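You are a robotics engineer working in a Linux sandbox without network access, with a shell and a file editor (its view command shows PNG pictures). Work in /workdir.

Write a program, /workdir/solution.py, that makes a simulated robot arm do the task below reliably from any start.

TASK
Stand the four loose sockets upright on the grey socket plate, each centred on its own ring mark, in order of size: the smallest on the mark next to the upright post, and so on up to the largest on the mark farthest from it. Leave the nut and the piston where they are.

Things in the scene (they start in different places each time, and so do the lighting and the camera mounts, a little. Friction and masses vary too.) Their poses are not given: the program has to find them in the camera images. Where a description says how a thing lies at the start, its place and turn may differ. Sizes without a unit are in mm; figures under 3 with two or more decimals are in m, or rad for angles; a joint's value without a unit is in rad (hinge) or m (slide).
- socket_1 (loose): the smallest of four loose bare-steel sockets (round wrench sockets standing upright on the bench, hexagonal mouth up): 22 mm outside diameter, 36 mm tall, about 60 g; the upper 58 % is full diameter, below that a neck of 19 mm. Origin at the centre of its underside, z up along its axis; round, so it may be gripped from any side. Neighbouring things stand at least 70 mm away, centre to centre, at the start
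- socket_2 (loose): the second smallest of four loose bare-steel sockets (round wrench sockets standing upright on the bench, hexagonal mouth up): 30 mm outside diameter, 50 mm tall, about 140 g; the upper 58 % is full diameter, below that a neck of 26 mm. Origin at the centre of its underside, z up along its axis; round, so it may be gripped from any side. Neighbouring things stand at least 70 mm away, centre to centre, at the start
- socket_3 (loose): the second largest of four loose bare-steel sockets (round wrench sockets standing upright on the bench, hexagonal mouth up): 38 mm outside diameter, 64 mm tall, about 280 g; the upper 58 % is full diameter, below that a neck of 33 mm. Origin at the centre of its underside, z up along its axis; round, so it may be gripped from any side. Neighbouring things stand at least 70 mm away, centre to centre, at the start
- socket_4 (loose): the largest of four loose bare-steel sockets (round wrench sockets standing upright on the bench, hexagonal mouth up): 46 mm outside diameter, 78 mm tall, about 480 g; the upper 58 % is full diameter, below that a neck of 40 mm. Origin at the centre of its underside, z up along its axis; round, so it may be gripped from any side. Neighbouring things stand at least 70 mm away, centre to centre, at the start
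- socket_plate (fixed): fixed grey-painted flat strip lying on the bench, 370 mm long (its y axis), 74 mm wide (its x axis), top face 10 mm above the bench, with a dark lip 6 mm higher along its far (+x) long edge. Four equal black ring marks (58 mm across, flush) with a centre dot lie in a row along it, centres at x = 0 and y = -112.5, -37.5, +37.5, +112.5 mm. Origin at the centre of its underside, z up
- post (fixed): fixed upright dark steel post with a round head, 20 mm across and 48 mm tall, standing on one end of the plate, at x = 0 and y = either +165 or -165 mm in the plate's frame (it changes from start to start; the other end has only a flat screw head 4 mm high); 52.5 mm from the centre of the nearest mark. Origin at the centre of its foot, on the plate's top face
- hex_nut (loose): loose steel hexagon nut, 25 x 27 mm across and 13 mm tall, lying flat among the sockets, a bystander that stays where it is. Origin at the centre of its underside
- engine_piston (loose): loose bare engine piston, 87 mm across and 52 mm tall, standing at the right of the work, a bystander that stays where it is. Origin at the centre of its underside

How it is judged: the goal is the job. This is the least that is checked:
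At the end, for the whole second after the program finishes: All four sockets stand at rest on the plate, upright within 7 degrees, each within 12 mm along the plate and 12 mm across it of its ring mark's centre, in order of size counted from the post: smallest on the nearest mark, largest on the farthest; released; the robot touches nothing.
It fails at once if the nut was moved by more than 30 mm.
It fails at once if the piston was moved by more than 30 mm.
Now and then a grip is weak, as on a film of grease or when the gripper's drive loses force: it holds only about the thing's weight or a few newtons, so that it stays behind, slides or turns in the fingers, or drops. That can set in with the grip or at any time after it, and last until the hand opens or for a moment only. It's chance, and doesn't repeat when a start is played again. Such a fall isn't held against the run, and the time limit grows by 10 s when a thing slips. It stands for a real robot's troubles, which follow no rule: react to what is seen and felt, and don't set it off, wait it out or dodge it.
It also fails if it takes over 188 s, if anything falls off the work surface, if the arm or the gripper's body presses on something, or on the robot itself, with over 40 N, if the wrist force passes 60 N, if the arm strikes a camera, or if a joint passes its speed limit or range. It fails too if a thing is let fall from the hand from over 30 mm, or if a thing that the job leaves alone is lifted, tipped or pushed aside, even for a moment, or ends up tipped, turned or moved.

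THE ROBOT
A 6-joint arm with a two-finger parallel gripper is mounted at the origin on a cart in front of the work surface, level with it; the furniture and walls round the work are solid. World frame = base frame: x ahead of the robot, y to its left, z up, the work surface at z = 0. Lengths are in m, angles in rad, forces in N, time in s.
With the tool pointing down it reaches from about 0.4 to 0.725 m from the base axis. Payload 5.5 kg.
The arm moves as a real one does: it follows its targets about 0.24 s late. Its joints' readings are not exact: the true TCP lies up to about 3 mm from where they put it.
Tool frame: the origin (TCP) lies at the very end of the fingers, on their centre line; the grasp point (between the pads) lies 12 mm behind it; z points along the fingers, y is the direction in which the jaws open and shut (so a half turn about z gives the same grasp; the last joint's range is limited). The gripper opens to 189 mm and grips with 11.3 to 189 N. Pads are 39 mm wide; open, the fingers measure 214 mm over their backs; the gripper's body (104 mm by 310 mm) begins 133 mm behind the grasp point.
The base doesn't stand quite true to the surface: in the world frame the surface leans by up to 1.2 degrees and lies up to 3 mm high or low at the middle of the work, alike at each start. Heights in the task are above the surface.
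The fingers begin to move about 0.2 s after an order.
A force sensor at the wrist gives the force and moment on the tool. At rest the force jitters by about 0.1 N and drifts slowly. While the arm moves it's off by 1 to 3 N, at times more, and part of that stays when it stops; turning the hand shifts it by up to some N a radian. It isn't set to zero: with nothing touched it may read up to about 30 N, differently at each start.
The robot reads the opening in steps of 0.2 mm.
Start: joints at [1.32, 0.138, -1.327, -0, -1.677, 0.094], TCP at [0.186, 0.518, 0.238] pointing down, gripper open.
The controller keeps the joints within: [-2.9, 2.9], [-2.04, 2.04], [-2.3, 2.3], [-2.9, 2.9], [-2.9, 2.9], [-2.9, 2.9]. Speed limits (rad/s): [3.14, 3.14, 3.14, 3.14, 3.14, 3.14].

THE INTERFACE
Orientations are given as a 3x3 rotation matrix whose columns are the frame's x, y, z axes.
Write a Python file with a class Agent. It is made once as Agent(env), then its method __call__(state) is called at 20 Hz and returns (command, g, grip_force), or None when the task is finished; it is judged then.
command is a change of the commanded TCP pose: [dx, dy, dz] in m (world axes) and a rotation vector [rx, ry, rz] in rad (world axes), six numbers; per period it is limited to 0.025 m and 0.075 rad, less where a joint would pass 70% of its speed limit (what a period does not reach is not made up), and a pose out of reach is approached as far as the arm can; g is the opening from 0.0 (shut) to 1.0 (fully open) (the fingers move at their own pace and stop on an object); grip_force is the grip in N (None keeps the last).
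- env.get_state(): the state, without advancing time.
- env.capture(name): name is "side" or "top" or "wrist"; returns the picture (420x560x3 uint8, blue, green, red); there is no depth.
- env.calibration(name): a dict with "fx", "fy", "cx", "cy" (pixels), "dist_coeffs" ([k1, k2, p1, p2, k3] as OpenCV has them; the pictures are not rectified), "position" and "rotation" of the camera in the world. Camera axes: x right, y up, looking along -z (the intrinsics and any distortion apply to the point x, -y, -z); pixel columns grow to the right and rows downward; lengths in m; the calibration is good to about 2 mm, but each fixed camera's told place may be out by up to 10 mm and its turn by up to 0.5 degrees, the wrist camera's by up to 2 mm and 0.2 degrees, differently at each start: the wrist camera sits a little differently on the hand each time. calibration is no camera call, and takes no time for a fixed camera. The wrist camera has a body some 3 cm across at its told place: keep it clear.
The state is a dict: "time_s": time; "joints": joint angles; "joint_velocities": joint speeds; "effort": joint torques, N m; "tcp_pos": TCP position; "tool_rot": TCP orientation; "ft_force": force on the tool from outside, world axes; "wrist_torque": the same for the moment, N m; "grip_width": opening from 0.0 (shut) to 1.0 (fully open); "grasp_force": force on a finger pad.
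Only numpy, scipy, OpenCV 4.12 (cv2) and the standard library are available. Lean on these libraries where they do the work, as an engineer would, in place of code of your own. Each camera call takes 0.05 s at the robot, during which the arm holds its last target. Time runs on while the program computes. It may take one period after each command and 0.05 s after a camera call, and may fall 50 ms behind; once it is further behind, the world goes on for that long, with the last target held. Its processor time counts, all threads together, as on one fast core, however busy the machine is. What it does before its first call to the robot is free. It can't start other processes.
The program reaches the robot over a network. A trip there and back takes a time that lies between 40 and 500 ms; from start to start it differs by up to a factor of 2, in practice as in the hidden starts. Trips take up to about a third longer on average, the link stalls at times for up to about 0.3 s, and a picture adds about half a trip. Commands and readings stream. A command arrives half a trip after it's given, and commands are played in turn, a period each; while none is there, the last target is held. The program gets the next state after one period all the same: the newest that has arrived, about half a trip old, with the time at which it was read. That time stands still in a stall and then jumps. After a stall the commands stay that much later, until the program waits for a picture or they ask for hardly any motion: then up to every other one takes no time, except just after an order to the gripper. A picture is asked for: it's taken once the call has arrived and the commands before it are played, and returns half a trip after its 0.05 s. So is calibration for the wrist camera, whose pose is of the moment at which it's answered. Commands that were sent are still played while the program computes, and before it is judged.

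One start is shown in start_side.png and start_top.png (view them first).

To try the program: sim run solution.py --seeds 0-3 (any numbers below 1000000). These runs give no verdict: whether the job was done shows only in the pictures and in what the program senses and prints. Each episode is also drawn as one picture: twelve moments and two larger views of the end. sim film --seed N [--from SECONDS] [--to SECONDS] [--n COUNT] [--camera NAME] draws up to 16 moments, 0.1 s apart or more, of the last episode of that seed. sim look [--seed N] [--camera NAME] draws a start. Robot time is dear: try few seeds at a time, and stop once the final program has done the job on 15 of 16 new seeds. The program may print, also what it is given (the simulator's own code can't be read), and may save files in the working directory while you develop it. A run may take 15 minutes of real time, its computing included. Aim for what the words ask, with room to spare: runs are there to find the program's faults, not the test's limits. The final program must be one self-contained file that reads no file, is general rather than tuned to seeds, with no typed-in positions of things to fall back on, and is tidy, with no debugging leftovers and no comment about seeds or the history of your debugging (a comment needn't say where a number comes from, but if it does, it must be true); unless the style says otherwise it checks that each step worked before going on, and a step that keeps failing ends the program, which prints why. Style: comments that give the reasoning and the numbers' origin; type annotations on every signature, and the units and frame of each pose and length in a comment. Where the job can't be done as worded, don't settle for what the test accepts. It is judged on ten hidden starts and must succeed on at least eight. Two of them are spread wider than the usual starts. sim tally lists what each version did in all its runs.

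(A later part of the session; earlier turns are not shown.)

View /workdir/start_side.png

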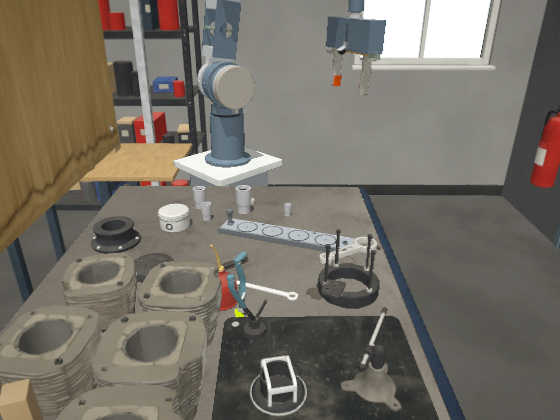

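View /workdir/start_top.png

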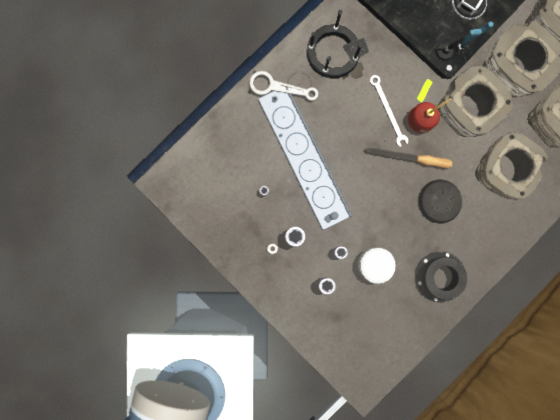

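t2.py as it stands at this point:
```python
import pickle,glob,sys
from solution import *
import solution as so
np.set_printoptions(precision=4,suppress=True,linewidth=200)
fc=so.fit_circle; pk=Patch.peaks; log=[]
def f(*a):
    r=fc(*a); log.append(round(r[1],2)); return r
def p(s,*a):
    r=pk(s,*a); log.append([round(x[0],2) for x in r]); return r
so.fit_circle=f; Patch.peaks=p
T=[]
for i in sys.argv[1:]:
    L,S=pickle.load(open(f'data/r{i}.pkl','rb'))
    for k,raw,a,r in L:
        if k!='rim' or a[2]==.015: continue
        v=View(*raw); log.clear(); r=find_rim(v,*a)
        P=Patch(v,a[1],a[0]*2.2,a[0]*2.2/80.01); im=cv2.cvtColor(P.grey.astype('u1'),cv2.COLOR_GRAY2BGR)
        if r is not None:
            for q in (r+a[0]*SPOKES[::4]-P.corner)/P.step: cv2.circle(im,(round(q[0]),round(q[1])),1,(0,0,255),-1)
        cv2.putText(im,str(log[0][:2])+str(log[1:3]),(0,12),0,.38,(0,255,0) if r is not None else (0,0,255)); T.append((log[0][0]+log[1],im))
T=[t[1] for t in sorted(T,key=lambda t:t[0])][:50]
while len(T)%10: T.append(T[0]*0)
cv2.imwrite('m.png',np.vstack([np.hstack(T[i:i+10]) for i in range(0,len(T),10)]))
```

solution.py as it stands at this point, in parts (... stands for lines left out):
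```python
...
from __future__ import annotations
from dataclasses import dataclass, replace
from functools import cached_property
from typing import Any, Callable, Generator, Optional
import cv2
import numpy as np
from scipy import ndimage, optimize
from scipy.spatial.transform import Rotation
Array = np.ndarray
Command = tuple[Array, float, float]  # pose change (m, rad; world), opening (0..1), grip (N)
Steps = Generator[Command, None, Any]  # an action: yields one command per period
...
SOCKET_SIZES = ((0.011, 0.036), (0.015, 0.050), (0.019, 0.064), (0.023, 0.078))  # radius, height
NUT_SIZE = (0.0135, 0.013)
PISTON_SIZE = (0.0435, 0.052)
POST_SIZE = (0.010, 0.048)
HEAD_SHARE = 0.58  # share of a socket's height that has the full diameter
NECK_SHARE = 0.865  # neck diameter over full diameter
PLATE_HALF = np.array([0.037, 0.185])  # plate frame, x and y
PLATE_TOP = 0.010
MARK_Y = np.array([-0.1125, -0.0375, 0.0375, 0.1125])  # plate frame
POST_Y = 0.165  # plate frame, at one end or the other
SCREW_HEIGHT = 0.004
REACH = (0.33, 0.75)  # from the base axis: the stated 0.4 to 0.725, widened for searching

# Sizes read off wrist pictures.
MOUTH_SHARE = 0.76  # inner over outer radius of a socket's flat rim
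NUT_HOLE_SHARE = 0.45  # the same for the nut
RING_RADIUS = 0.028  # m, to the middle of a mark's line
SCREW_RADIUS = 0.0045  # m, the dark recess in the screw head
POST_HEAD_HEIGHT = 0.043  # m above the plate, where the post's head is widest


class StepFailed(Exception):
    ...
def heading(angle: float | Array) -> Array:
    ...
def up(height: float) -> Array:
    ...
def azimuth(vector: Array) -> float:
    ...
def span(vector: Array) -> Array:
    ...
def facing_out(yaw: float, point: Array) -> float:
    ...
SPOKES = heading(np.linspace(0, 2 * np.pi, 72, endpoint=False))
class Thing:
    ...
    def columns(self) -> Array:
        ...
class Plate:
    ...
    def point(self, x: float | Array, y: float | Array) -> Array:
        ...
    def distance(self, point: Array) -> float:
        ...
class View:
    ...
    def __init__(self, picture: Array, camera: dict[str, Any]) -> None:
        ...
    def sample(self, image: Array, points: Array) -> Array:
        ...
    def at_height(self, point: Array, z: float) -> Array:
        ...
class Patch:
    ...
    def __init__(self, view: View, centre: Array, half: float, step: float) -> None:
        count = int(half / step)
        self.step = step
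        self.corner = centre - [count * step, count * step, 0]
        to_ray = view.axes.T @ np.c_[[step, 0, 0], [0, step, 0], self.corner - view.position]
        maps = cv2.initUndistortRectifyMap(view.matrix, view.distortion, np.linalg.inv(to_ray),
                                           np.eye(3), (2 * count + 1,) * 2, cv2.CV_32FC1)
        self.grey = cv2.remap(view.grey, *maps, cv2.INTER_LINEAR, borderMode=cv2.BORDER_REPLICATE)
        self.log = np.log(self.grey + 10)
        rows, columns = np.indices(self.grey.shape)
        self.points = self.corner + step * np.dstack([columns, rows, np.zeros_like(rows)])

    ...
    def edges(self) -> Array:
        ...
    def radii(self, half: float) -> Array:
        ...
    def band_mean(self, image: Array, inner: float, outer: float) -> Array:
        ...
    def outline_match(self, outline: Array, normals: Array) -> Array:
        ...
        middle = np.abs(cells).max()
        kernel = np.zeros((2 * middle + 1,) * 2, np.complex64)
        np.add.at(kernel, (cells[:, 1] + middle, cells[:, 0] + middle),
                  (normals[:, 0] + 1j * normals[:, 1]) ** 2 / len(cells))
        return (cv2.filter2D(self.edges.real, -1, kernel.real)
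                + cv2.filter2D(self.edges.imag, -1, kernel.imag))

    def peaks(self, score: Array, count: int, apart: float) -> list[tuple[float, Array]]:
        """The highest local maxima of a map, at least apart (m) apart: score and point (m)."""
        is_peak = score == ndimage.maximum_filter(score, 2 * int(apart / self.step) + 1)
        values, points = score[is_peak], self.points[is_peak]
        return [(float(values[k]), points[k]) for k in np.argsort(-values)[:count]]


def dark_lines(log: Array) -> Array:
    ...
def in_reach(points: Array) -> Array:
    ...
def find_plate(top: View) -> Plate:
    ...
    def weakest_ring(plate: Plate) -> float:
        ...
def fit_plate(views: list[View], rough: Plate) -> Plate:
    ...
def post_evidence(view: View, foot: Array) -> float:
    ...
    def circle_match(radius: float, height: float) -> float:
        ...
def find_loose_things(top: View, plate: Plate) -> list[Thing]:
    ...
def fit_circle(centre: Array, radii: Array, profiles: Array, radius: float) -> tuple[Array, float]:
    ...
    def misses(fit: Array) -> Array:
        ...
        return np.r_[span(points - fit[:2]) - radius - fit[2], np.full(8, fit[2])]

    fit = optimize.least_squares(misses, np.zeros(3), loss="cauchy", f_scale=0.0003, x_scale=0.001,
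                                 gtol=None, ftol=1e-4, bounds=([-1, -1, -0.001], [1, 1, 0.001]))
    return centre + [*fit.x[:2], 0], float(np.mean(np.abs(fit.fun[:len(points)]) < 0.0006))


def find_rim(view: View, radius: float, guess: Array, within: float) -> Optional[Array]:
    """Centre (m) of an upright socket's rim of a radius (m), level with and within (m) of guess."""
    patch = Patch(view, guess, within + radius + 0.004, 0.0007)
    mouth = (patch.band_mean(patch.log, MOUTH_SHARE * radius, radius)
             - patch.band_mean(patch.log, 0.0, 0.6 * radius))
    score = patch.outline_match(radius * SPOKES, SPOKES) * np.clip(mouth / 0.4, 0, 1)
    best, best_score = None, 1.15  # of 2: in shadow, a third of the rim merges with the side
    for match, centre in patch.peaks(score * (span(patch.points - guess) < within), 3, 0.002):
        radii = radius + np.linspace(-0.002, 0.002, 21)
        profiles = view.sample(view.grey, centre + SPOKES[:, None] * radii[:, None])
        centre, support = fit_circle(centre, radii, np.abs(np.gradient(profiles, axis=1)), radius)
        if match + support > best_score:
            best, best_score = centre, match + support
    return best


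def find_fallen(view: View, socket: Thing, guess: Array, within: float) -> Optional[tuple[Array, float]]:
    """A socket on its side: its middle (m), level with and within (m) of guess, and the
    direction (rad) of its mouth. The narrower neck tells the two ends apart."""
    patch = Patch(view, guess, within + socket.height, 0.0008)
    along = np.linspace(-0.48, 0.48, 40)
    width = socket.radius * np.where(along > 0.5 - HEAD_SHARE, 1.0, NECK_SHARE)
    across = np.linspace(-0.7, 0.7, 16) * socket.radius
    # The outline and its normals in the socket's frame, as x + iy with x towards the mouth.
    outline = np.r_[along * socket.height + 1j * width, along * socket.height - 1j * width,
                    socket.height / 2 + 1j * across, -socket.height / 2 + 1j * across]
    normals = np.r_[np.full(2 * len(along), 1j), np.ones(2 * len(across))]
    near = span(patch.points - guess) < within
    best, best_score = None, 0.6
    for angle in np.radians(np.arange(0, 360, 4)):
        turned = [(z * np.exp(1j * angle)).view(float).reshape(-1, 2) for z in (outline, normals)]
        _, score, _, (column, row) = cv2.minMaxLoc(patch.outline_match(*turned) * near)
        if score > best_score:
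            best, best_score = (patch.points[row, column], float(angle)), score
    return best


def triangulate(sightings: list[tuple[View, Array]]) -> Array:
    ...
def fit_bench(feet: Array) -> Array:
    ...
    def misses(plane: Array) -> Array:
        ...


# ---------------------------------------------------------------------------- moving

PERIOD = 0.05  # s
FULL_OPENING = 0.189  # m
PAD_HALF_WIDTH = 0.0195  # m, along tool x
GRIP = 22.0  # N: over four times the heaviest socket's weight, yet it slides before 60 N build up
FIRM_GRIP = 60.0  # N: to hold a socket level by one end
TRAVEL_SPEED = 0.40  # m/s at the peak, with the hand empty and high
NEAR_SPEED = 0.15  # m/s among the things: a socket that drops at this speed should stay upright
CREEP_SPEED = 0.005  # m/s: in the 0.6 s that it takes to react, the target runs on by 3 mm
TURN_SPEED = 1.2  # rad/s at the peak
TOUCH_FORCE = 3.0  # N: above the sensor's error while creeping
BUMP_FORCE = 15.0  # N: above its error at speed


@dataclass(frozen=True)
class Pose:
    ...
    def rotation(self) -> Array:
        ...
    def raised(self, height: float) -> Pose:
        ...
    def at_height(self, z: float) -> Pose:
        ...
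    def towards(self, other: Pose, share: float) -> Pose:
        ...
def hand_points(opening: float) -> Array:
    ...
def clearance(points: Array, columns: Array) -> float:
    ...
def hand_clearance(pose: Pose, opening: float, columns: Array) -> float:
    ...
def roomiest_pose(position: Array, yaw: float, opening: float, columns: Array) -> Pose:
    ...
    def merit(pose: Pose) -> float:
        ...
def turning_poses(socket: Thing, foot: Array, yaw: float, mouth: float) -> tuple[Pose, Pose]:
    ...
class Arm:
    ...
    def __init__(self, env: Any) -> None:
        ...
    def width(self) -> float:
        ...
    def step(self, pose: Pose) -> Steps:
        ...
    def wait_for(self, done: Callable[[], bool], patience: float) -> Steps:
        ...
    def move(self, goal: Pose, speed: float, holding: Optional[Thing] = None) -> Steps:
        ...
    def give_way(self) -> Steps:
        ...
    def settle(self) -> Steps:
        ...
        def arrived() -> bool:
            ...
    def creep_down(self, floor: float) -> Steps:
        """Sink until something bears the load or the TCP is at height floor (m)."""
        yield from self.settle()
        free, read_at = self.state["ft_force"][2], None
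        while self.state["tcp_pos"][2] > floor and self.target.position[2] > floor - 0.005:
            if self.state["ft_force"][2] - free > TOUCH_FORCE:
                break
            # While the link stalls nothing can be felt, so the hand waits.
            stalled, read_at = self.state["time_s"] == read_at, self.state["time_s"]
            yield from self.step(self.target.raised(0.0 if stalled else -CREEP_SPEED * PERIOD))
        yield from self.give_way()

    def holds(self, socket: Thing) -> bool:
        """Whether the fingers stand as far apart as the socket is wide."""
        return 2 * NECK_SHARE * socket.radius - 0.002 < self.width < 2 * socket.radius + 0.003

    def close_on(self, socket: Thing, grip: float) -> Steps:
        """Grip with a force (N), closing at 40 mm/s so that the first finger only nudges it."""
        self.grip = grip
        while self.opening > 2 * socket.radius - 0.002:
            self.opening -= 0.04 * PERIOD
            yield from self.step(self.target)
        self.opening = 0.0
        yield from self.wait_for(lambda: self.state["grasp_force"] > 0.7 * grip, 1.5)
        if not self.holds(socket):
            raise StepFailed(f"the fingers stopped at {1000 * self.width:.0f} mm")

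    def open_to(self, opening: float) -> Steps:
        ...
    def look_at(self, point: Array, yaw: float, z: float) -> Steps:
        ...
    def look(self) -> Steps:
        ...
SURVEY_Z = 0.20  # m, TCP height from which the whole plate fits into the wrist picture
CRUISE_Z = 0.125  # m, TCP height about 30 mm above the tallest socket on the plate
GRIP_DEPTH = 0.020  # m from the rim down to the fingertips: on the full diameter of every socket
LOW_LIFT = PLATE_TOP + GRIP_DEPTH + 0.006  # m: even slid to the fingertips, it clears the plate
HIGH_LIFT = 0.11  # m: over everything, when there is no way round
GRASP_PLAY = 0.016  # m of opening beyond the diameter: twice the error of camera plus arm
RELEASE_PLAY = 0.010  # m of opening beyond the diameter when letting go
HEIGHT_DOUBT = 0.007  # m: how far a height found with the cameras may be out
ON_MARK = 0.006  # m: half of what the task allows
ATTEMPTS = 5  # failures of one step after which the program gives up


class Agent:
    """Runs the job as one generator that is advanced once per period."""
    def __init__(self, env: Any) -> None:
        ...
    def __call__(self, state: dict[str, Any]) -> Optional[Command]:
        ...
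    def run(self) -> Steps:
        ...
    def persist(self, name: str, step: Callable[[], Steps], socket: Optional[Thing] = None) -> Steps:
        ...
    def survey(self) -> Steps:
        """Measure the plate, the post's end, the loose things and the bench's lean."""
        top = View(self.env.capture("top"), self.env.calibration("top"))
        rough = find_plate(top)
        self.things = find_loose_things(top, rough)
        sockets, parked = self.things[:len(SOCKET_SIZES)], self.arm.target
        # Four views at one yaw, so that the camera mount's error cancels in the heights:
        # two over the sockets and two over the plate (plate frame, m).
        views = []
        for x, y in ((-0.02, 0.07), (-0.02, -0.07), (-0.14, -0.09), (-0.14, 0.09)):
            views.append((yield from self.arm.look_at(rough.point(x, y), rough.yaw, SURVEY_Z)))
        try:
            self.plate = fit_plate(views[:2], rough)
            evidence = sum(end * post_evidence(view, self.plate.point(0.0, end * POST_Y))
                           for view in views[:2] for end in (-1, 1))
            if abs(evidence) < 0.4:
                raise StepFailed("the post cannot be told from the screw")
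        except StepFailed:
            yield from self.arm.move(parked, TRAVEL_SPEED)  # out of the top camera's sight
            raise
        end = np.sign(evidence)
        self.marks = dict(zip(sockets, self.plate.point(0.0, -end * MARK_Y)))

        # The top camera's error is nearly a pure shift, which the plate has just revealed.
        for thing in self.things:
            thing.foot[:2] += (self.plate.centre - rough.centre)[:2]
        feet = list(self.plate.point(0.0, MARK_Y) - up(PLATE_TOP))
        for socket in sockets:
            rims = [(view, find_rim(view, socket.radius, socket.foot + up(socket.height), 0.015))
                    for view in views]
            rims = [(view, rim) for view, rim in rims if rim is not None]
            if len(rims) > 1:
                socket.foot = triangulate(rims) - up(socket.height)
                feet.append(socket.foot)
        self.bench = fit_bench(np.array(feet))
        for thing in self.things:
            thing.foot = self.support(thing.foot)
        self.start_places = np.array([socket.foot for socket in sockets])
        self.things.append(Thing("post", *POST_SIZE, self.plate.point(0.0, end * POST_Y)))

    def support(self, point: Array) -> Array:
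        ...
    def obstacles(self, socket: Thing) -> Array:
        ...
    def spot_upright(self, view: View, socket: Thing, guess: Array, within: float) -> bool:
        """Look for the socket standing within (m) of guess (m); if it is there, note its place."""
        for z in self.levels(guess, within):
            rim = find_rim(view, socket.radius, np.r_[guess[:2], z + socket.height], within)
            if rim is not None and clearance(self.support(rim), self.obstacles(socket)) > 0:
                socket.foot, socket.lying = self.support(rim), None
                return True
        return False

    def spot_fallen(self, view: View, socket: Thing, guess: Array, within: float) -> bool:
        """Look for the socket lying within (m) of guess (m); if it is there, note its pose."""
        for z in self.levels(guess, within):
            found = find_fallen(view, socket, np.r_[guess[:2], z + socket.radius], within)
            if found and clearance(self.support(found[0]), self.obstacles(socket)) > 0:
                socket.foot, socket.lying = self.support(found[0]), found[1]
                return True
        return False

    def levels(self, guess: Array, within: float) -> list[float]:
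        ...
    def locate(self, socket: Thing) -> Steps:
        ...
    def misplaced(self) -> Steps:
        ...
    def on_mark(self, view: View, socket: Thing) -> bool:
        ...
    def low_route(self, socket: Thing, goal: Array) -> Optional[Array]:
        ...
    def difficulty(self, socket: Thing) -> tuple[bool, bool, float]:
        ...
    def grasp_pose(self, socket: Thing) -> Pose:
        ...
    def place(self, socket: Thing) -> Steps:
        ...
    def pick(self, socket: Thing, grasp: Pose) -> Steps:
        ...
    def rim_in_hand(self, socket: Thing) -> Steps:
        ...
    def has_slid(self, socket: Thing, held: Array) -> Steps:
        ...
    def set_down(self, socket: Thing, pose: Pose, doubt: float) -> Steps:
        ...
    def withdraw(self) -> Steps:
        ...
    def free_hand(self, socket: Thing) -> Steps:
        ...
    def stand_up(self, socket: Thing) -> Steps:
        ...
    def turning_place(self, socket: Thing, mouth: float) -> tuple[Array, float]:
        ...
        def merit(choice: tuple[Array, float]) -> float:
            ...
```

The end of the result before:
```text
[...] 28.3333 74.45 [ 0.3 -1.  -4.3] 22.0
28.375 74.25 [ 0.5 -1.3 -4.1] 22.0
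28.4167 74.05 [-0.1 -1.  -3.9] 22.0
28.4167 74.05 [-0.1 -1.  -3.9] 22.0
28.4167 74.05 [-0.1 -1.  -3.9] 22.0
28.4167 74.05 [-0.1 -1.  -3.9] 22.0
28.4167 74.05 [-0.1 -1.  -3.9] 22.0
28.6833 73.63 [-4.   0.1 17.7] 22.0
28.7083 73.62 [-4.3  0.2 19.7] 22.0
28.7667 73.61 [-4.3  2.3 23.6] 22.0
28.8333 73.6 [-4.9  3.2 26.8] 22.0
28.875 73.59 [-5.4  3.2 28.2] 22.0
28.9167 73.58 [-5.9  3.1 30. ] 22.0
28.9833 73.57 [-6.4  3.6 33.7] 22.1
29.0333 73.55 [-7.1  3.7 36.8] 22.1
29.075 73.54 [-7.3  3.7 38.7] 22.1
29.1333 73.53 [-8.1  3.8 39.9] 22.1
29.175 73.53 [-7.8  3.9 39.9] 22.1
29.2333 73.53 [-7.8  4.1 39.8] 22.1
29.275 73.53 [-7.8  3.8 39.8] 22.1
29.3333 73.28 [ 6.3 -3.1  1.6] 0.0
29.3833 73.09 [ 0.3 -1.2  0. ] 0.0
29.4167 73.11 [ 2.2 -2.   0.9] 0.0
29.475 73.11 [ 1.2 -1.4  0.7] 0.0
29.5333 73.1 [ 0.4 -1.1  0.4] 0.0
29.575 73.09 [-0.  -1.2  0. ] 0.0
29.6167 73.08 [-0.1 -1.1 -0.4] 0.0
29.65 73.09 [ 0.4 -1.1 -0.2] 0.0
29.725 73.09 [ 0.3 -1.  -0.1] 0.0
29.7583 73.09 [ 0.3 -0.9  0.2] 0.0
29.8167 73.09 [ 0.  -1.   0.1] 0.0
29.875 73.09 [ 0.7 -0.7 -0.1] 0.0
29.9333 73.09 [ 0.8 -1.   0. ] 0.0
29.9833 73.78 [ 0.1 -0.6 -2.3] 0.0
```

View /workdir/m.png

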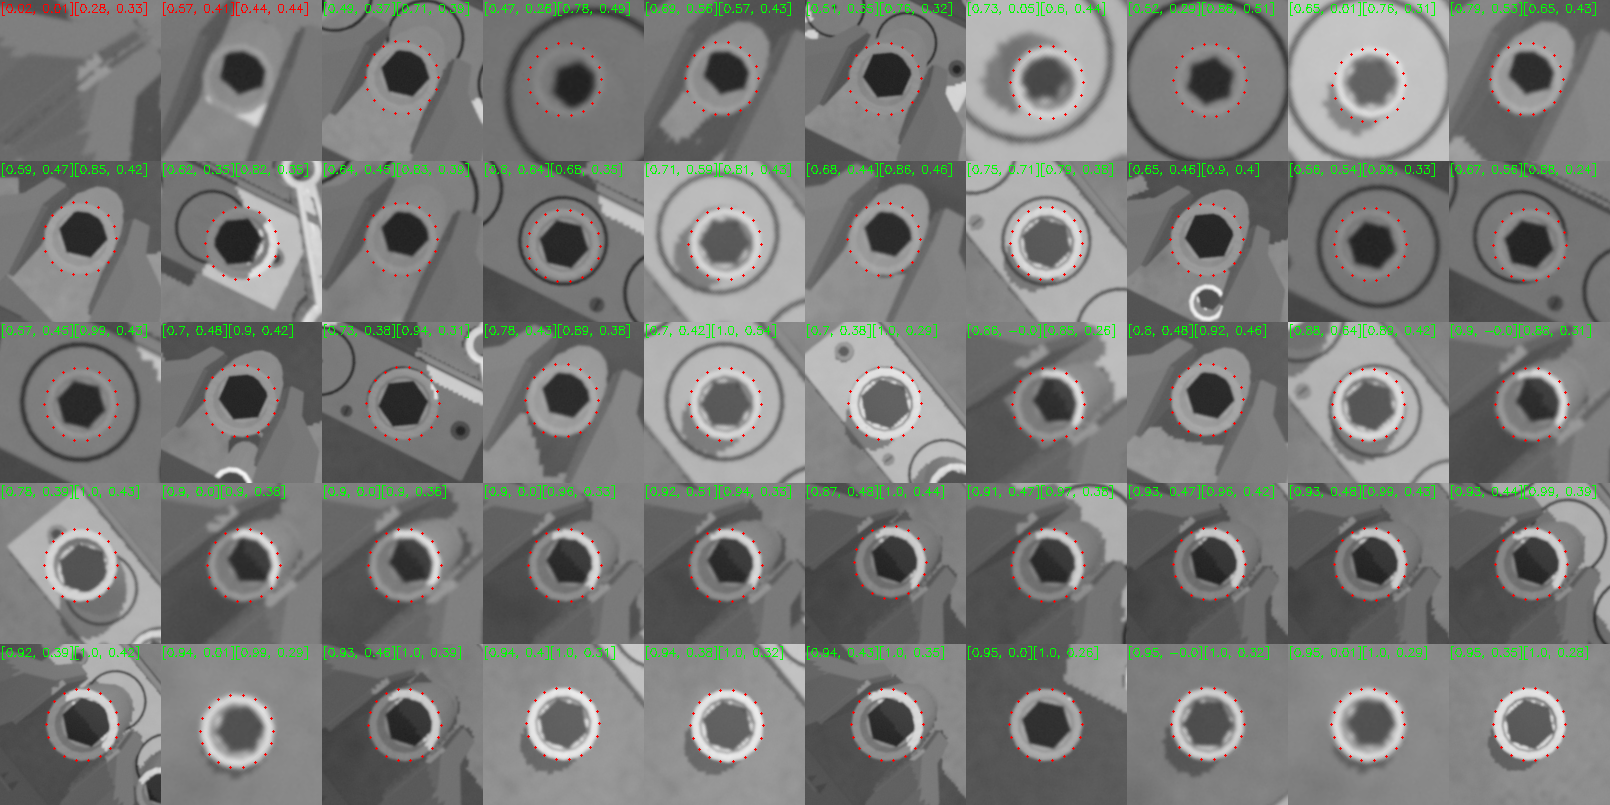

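```bash
cd /workdir; python3 - <<'E'
s=open('solution.py').read()
s=s.replace('''    for match, centre in patch.peaks(score * (span(patch.points - guess) < within), 3, 0.002):''','''    for match, centre in patch.peaks(score * near, 3, 0.002):''')
s=s.replace('''    best, best_score = None, 1.15  # of 2: in shadow, a third of the rim merges with the side
''','''    near = span(patch.points - guess) < within
    best, best_score = None, 1.3  # of 2: a third of the rim may merge with the socket's side
''')
s=s.replace('''            best, best_score = centre, match + support
    return best
''','''            best, best_score = centre, match + support
    return best if best is not None else rim_from_mouth(view, patch, mouth * near, radius)


def rim_from_mouth(view: View, patch: Patch, mouth: Array, radius: float) -> Optional[Array]:
    """Centre (m) of a rim of a radius (m) from the black hexagon at the peak of a contrast map.

    In the arm's shadow the rim is as grey as the plate, but the hexagon is then at its sharpest.
    """
    _, contrast, _, (column, row) = cv2.minMaxLoc(mouth)
    black = patch.grey[row, column]
    labels, _ = ndimage.label(patch.grey < black + (black + 10) * np.expm1(contrast) / 2)
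    blob = patch.points[labels == labels[row, column]]
    centre = blob.mean(axis=0)
    fill = len(blob) * patch.step ** 2 / (np.pi * radius ** 2)
    DBG.append((contrast, fill, span(blob - centre).max()/radius, centre))
    if contrast < 0.7 or not 0.26 < fill < 0.46 or span(blob - centre).max() > 0.8 * radius:
        return None
    return view.at_height(centre, centre[2] - HEXAGON_DEPTH * radius) + up(HEXAGON_DEPTH * radius)
''')
s=s.replace("NUT_HOLE_SHARE = 0.45","HEXAGON_DEPTH = 0.5  # how far the black hexagon lies below the rim, in radii\nNUT_HOLE_SHARE = 0.45").replace("# the same for the nut","# the nut's hole over its outer radius")
a=s.index("        free, read_at = self.state"); b=s.index("    def holds(")
s=s[:a]+'''        free, sag = self.state["ft_force"][2], self.target.position[2] - self.state["tcp_pos"][2]
        for _ in range(round(15 / PERIOD)):  # twice as long as the longest creep takes
            z = self.state["tcp_pos"][2] + sag
            if z < floor or self.state["ft_force"][2] - free > TOUCH_FORCE:
                break
            lower = self.target.position[2] - CREEP_SPEED * PERIOD
            yield from self.step(self.target.at_height(max(lower, z - CREEP_LEAD)))
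        yield from self.give_way()

'''+s[b:]
s=s.replace("CREEP_SPEED = 0.005  # m/s: in the 0.6 s that it takes to react, the target runs on by 3 mm\n","""CREEP_SPEED = 0.005  # m/s while feeling for contact
# The arm measured 11 N/mm stiff, so this lead of the target over the last reading (m) presses
# with about 20 N at most, however long the link stalls.
CREEP_LEAD = 0.002
""")
s=s.replace("GRIP = 22.0  # N: over four times the heaviest socket's weight, yet it slides before 60 N build up","GRIP = 22.0  # N: over four times the heaviest socket's weight")
s=s.replace("HEIGHT_DOUBT = 0.007  # m: how far a height found with the cameras may be out","HEIGHT_DOUBT = 0.006  # m: twice the error of a height found with the cameras")
s=s.replace('''        yield from self.wait_for(lambda: self.state["grasp_force"] > 0.7 * grip, 1.5)
''','''        if not (yield from self.wait_for(lambda: self.state["grasp_force"] > 0.6 * grip, 1.5)):
            raise StepFailed("the grip is weak")
''')
open('solution.py','w').write(s)
E
cat > t3.py <<'E'
import pickle,glob,sys
from solution import *
import solution as so
so.DBG=[]
np.set_printoptions(precision=2,suppress=True,linewidth=200)
O=[]
for i in sys.argv[1:]:
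    L,S=pickle.load(open(f'data/r{i}.pkl','rb'))
    for k,raw,a,r in L:
        if k!='rim' or r is None: continue
        v=View(*raw); radius,guess,within=a
        patch = Patch(v, guess, within + radius + 0.004, 0.0007)
        mouth = (patch.band_mean(patch.log, MOUTH_SHARE * radius, radius)- patch.band_mean(patch.log, 0.0, 0.6 * radius))
        m=rim_from_mouth(v,patch,mouth*(span(patch.points-guess)<within),radius); c,f,x,ce=so.DBG[-1]
        t=(v.position-r)[:2]/(v.position-r)[2]
        if c>.6:O.append(f"{radius} c {c:.2f} fill {f:.2f} max {x:.2f} tan {span(t):.2f} depth {(ce-r)[:2]@t/(t@t)/radius:.2f} err {None if m is None else round(span(m-r)*1000,1)}")
print(*sorted(O),sep='\n')
E
python3 t3.py 409414 404311
```

```text
0.011 c 0.62 fill 1.44 max 2.39 tan 0.65 depth -2.28 err None
0.011 c 0.65 fill 0.43 max 0.70 tan 0.00 depth 25.08 err None
0.011 c 0.68 fill 0.18 max 0.50 tan 0.54 depth 0.53 err None
0.011 c 0.69 fill 0.19 max 0.52 tan 0.56 depth 0.48 err None
0.011 c 0.70 fill 0.39 max 0.69 tan 0.22 depth 0.32 err None
0.011 c 0.75 fill 0.36 max 0.67 tan 0.29 depth 0.35 err 0.6
0.011 c 0.75 fill 0.40 max 0.68 tan 0.12 depth 0.79 err 0.4
0.011 c 0.76 fill 0.39 max 0.67 tan 0.12 depth 0.78 err 0.4
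0.011 c 0.81 fill 0.29 max 0.63 tan 0.37 depth 0.55 err 0.2
0.011 c 0.83 fill 0.29 max 0.60 tan 0.37 depth 0.53 err 0.2
0.011 c 0.83 fill 0.29 max 0.60 tan 0.37 depth 0.54 err 0.2
0.011 c 0.83 fill 0.29 max 0.63 tan 0.37 depth 0.53 err 0.2
0.011 c 0.86 fill 0.34 max 0.61 tan 0.00 depth -92.90 err 0.1
0.011 c 0.89 fill 0.29 max 0.60 tan 0.28 depth 1.00 err 1.6
0.011 c 0.92 fill 0.29 max 0.60 tan 0.37 depth 0.60 err 0.5
0.011 c 0.93 fill 0.34 max 0.63 tan 0.00 depth -1.64 err 0.2
0.011 c 0.94 fill 0.30 max 0.61 tan 0.37 depth 0.57 err 0.4
0.015 c 0.71 fill 0.42 max 0.73 tan 0.10 depth 0.37 err 0.9
0.015 c 0.71 fill 0.43 max 0.72 tan 0.00 depth 5.16 err 0.8
0.015 c 0.72 fill 0.27 max 0.59 tan 0.56 depth 0.38 err 1.2
0.015 c 0.76 fill 0.41 max 0.72 tan 0.45 depth 0.14 err 2.5
0.015 c 0.78 fill 0.43 max 0.73 tan 0.00 depth -36.87 err 0.7
0.015 c 0.84 fill 0.31 max 0.63 tan 0.50 depth 0.35 err 1.1
0.015 c 0.88 fill 0.34 max 0.65 tan 0.37 depth 0.43 err 0.3
0.015 c 0.89 fill 0.33 max 0.65 tan 0.37 depth 0.45 err 0.2
0.015 c 0.90 fill 0.34 max 0.65 tan 0.37 depth 0.44 err 0.2
0.015 c 0.96 fill 0.37 max 0.64 tan 0.07 depth 0.40 err 0.1
0.015 c 1.00 fill 0.35 max 0.63 tan 0.18 depth -1.68 err 6.0
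0.015 c 1.01 fill 0.35 max 0.63 tan 0.10 depth 0.58 err 0.2
0.015 c 1.01 fill 0.37 max 0.65 tan 0.00 depth -3.55 err 0.2
0.015 c 1.02 fill 0.34 max 0.62 tan 0.36 depth 0.49 err 0.1
0.015 c 1.02 fill 0.34 max 0.62 tan 0.36 depth 0.51 err 0.2
0.015 c 1.05 fill 0.35 max 0.64 tan 0.36 depth 0.50 err 0.1
0.019 c 0.72 fill 0.43 max 0.72 tan 0.00 depth -1.91 err 0.6
0.019 c 0.73 fill 0.43 max 0.73 tan 0.00 depth -11.03 err 0.9
0.019 c 0.74 fill 0.42 max 0.73 tan 0.10 depth 0.34 err 0.8
0.019 c 0.74 fill 0.44 max 0.73 tan 0.00 depth 13.28 err 0.9
0.019 c 0.75 fill 0.46 max 0.76 tan 0.22 depth 0.12 err 1.8
0.019 c 0.77 fill 0.47 max 0.74 tan 0.36 depth 0.06 err None
0.019 c 0.78 fill 0.41 max 0.77 tan 0.30 depth 0.32 err 1.2
0.019 c 0.87 fill 0.37 max 0.71 tan 0.48 depth 0.27 err 2.0
0.019 c 0.87 fill 0.40 max 0.69 tan 0.17 depth 0.50 err 0.2
0.019 c 0.89 fill 0.34 max 0.64 tan 0.35 depth 0.36 err 0.8
0.019 c 0.90 fill 0.35 max 0.67 tan 0.46 depth 0.33 err 1.5
0.019 c 0.93 fill 0.36 max 0.67 tan 0.36 depth 0.37 err 0.8
0.019 c 0.94 fill 0.36 max 0.66 tan 0.36 depth 0.36 err 0.8
0.019 c 0.94 fill 0.36 max 0.66 tan 0.36 depth 0.36 err 0.9
0.019 c 0.95 fill 0.35 max 0.66 tan 0.36 depth 0.37 err 0.8
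0.019 c 0.99 fill 0.37 max 0.67 tan 0.00 depth 3.30 err 0.1
0.019 c 1.05 fill 0.38 max 0.67 tan 0.11 depth 0.35 err 0.3
0.019 c 1.06 fill 0.38 max 0.67 tan 0.01 depth 6.19 err 0.9
0.019 c 1.08 fill 0.36 max 0.65 tan 0.36 depth 0.43 err 0.3
0.019 c 1.09 fill 0.36 max 0.65 tan 0.36 depth 0.42 err 0.4
0.019 c 1.10 fill 0.35 max 0.64 tan 0.36 depth 0.41 err 0.5
0.023 c 0.72 fill 0.43 max 0.74 tan 0.00 depth 14.95 err 1.0
0.023 c 0.75 fill 0.44 max 0.76 tan 0.32 depth 0.16 err 2.6
0.023 c 0.77 fill 0.42 max 0.74 tan 0.00 depth -8.57 err 0.7
0.023 c 0.78 fill 0.41 max 0.73 tan 0.08 depth 0.42 err 0.3
0.023 c 0.95 fill 0.36 max 0.66 tan 0.36 depth 0.32 err 1.3
0.023 c 0.96 fill 0.36 max 0.66 tan 0.36 depth 0.33 err 1.3
0.023 c 0.96 fill 0.37 max 0.66 tan 0.36 depth 0.33 err 1.3
0.023 c 1.01 fill 0.38 max 0.66 tan 0.39 depth 0.36 err 1.1
0.023 c 1.02 fill 0.39 max 0.80 tan 0.44 depth 0.28 err None
0.023 c 1.03 fill 0.39 max 0.68 tan 0.00 depth 3.01 err 0.1
0.023 c 1.06 fill 0.39 max 0.67 tan 0.13 depth 0.38 err 0.3
0.023 c 1.08 fill 0.38 max 0.67 tan 0.00 depth -0.03 err 0.1
0.023 c 1.12 fill 0.37 max 0.67 tan 0.36 depth 0.36 err 1.0
0.023 c 1.12 fill 0.38 max 0.67 tan 0.36 depth 0.37 err 0.9
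0.023 c 1.14 fill 0.37 max 0.67 tan 0.36 depth 0.37 err 0.9
0.023 c 1.18 fill 0.35 max 0.66 tan 0.39 depth 0.40 err 0.8
0.023 c 1.20 fill 0.38 max 0.67 tan 0.32 depth 0.40 err 0.6
```

```bash
cd /workdir; python3 - <<'E'
s=open('solution.py').read()
def rep(a,b):
    global s
    assert a in s,a
    s=s.replace(a,b)
rep("    DBG.append((contrast, fill, span(blob - centre).max()/radius, centre))\n","")
rep("HEXAGON_DEPTH = 0.5  # how far the black hexagon lies below the rim, in radii","HEXAGON_DEPTH = 0.007  # m: how far the black hexagon lies below the rim")
rep("HEXAGON_DEPTH * radius","HEXAGON_DEPTH")
rep("None, 1.3  #","None, 1.25  #")
rep("    return best if best is not None else rim_from_mouth(view, patch, mouth * near, radius)\n","""    # A circle that shows only in part may be the lower edge of the socket's side instead.
    from_mouth = rim_from_mouth(view, patch, mouth * near, radius) if best_score < 1.65 else None
    return best if from_mouth is None else from_mouth
""")
rep('''def find_rim(view: View, radius: float, guess: Array, within: float) -> Optional[Array]:
    """Centre (m) of an upright socket's rim of a radius (m), level with and within (m) of guess."""''','''def find_rim(view: View, radius: float, guess: Array, within: float, taken: Array) -> Optional[Array]:
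    """Centre (m) of an upright socket's rim of a radius (m).

    It is sought level with and within (m) of guess (m), outside the columns taken by other things.
    """''')
rep('''def find_fallen(view: View, socket: Thing, guess: Array, within: float) -> Optional[tuple[Array, float]]:
    """A socket on its side: its middle (m), level with and within (m) of guess, and the
    direction (rad) of its mouth. The narrower neck tells the two ends apart."""''','''def find_fallen(view: View, socket: Thing, guess: Array, within: float,
                taken: Array) -> Optional[tuple[Array, float]]:
    """The middle (m) and the mouth's direction (rad) of a socket on its side.

    It is sought where find_rim would seek. The narrower neck tells the two ends apart.
    """''')
rep("    near = span(patch.points - guess) < within\n","    near = patch.free_within(within, taken)\n")
rep('''    def peaks(self''','''    def free_within(self, radius: float, taken: Array) -> Array:
        """Mask of the pixels within a radius (m) of the centre and outside the columns taken."""
        free = span(self.points - self.centre) < radius
        for column in taken:
            free &= span(self.points - column[:3]) > column[3] + 0.008
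        return free

    def peaks(self''')
rep("        self.step = step\n","        self.centre, self.step = centre, step\n")
rep('''            rims = [(view, find_rim(view, socket.radius, socket.foot + up(socket.height), 0.015))
                    for view in views]''','''            guess, taken = socket.foot + up(socket.height), self.obstacles(socket)
            rims = [(view, find_rim(view, socket.radius, guess, 0.015, taken)) for view in views]''')
rep('''            rim = find_rim(view, socket.radius, np.r_[guess[:2], z + socket.height], within)
            if rim is not None and clearance(self.support(rim), self.obstacles(socket)) > 0:''','''            top = np.r_[guess[:2], z + socket.height]
            rim = find_rim(view, socket.radius, top, within, self.obstacles(socket))
            if rim is not None:''')
rep('''            found = find_fallen(view, socket, np.r_[guess[:2], z + socket.radius], within)
            if found and clearance(self.support(found[0]), self.obstacles(socket)) > 0:''','''            middle = np.r_[guess[:2], z + socket.radius]
            found = find_fallen(view, socket, middle, within, self.obstacles(socket))
            if found:''')
open('solution.py','w').write(s)
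E
cat > topple.py <<'E'

# ---- harness: lay sockets over on purpose, to exercise the recovery
_B=Agent
class Agent(_B):
    def run(s):
        yield from s.survey()
        for k in WHICH:
            so=s.things[k]; a=s.arm
            yield from s.locate(so)
            foot,yaw=s.turning_place(so,1.)
            g=s.grasp_pose(so); yield from s.pick(so,g)
            yield from a.move(g.raised(.11),.3)
            p=Pose(foot+up(so.height-GRIP_DEPTH+.11),yaw*.8+.2*azimuth(foot),.6*(1 if k%2 else -1))
            yield from a.move(p,.3)
            yield from a.move(p.raised(-.11+.012),.2); yield from a.settle()
            yield from a.open_to(2*so.radius+.02); s.picked_at=None; so.foot=foot
            yield from s.withdraw(); print(a.state['time_s'],'toppled',so.name,foot,p.yaw)
            try: yield from s.persist(so.name,lambda:s.place(so),so)
            except StepFailed as f: print(f); return
            print(a.state['time_s'],'placed')
E
(cat solution.py dbg.py topple.py; echo "WHICH=[0,3]") > test.py; sim run test.py --seeds 2
```

```text
seed 2: stopped at 55.33 s: the program stopped with an error, or used up its computing time (55.33 s, 2.08 s of it while the program computed)
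  peaks (forces smoothed over 0.04 s; joint_speed as a share of its limit): {'wrist_N': 28.62, 'joint_speed': 0.45}
  printed:
    Traceback (most recent call last):
      File "/workdir/test.py", line 984, in __call__
        s.S.append(st); r=super().__call__(st)
                          ~~~~~~~~~~~~~~~~^^^^
      File "/workdir/test.py", line 653, in __call__
        return next(self.steps, None)
      File "/workdir/test.py", line 1008, in run
        try: yield from s.persist(so.name,lambda:s.place(so),so)
             ^^^^^^^^^^^^^^^^^^^^^^^^^^^^^^^^^^^^^^^^^^^^^^^^^^^
      File "/workdir/test.py", line 677, in persist
        return (yield from step())
                ^^^^^^^^^^^^^^^^^
      File "/workdir/test.py", line 837, in place
        held = yield from self.rim_in_hand(socket)
               ^^^^^^^^^^^^^^^^^^^^^^^^^^^^^^^^^^^
      File "/workdir/test.py", line 990, in rim_in_hand
        r=yield from super().rim_in_hand(k); print(f"  {s.arm.state['time_s']:.1f}",k.name,'in hand',(1000*r[:2]).round(1),round(1000*s.arm.width,1),round(s.arm.state['grasp_force'],1),'z',round(s.arm.target.position[2],3)); return r
          ^^^^^^^^^^^^^^^^^^^^^^^^^^^^^^^^^
      File "/workdir/test.py", line 876, in rim_in_hand
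        rim = find_rim(view, socket.radius, tcp + up(GRIP_DEPTH), 0.012)
      File "/workdir/test.py", line 973, in find_rim
        r=_FR(v,*a); _LOG.append(('rim',v.raw,a,r)); return r
    TypeError: find_rim() missing 1 required positional argument: 'taken'
    22.9833 toppled socket 1 [0.5139 0.0128 0.0019] -1.022240254955139
      fallen (array([ 0.5267, -0.012 ,  0.0129]), 5.235987755982989)
      fallen (array([ 0.5267, -0.012 ,  0.0132]), 5.235987755982989)
      35.8 touch at 0.5 mm
      40.4 touch at -5.7 mm
      46.9 touch at -0.4 mm
seed 2 drawn, picture: /workdir/pics/film_7_2.png
1 run
```

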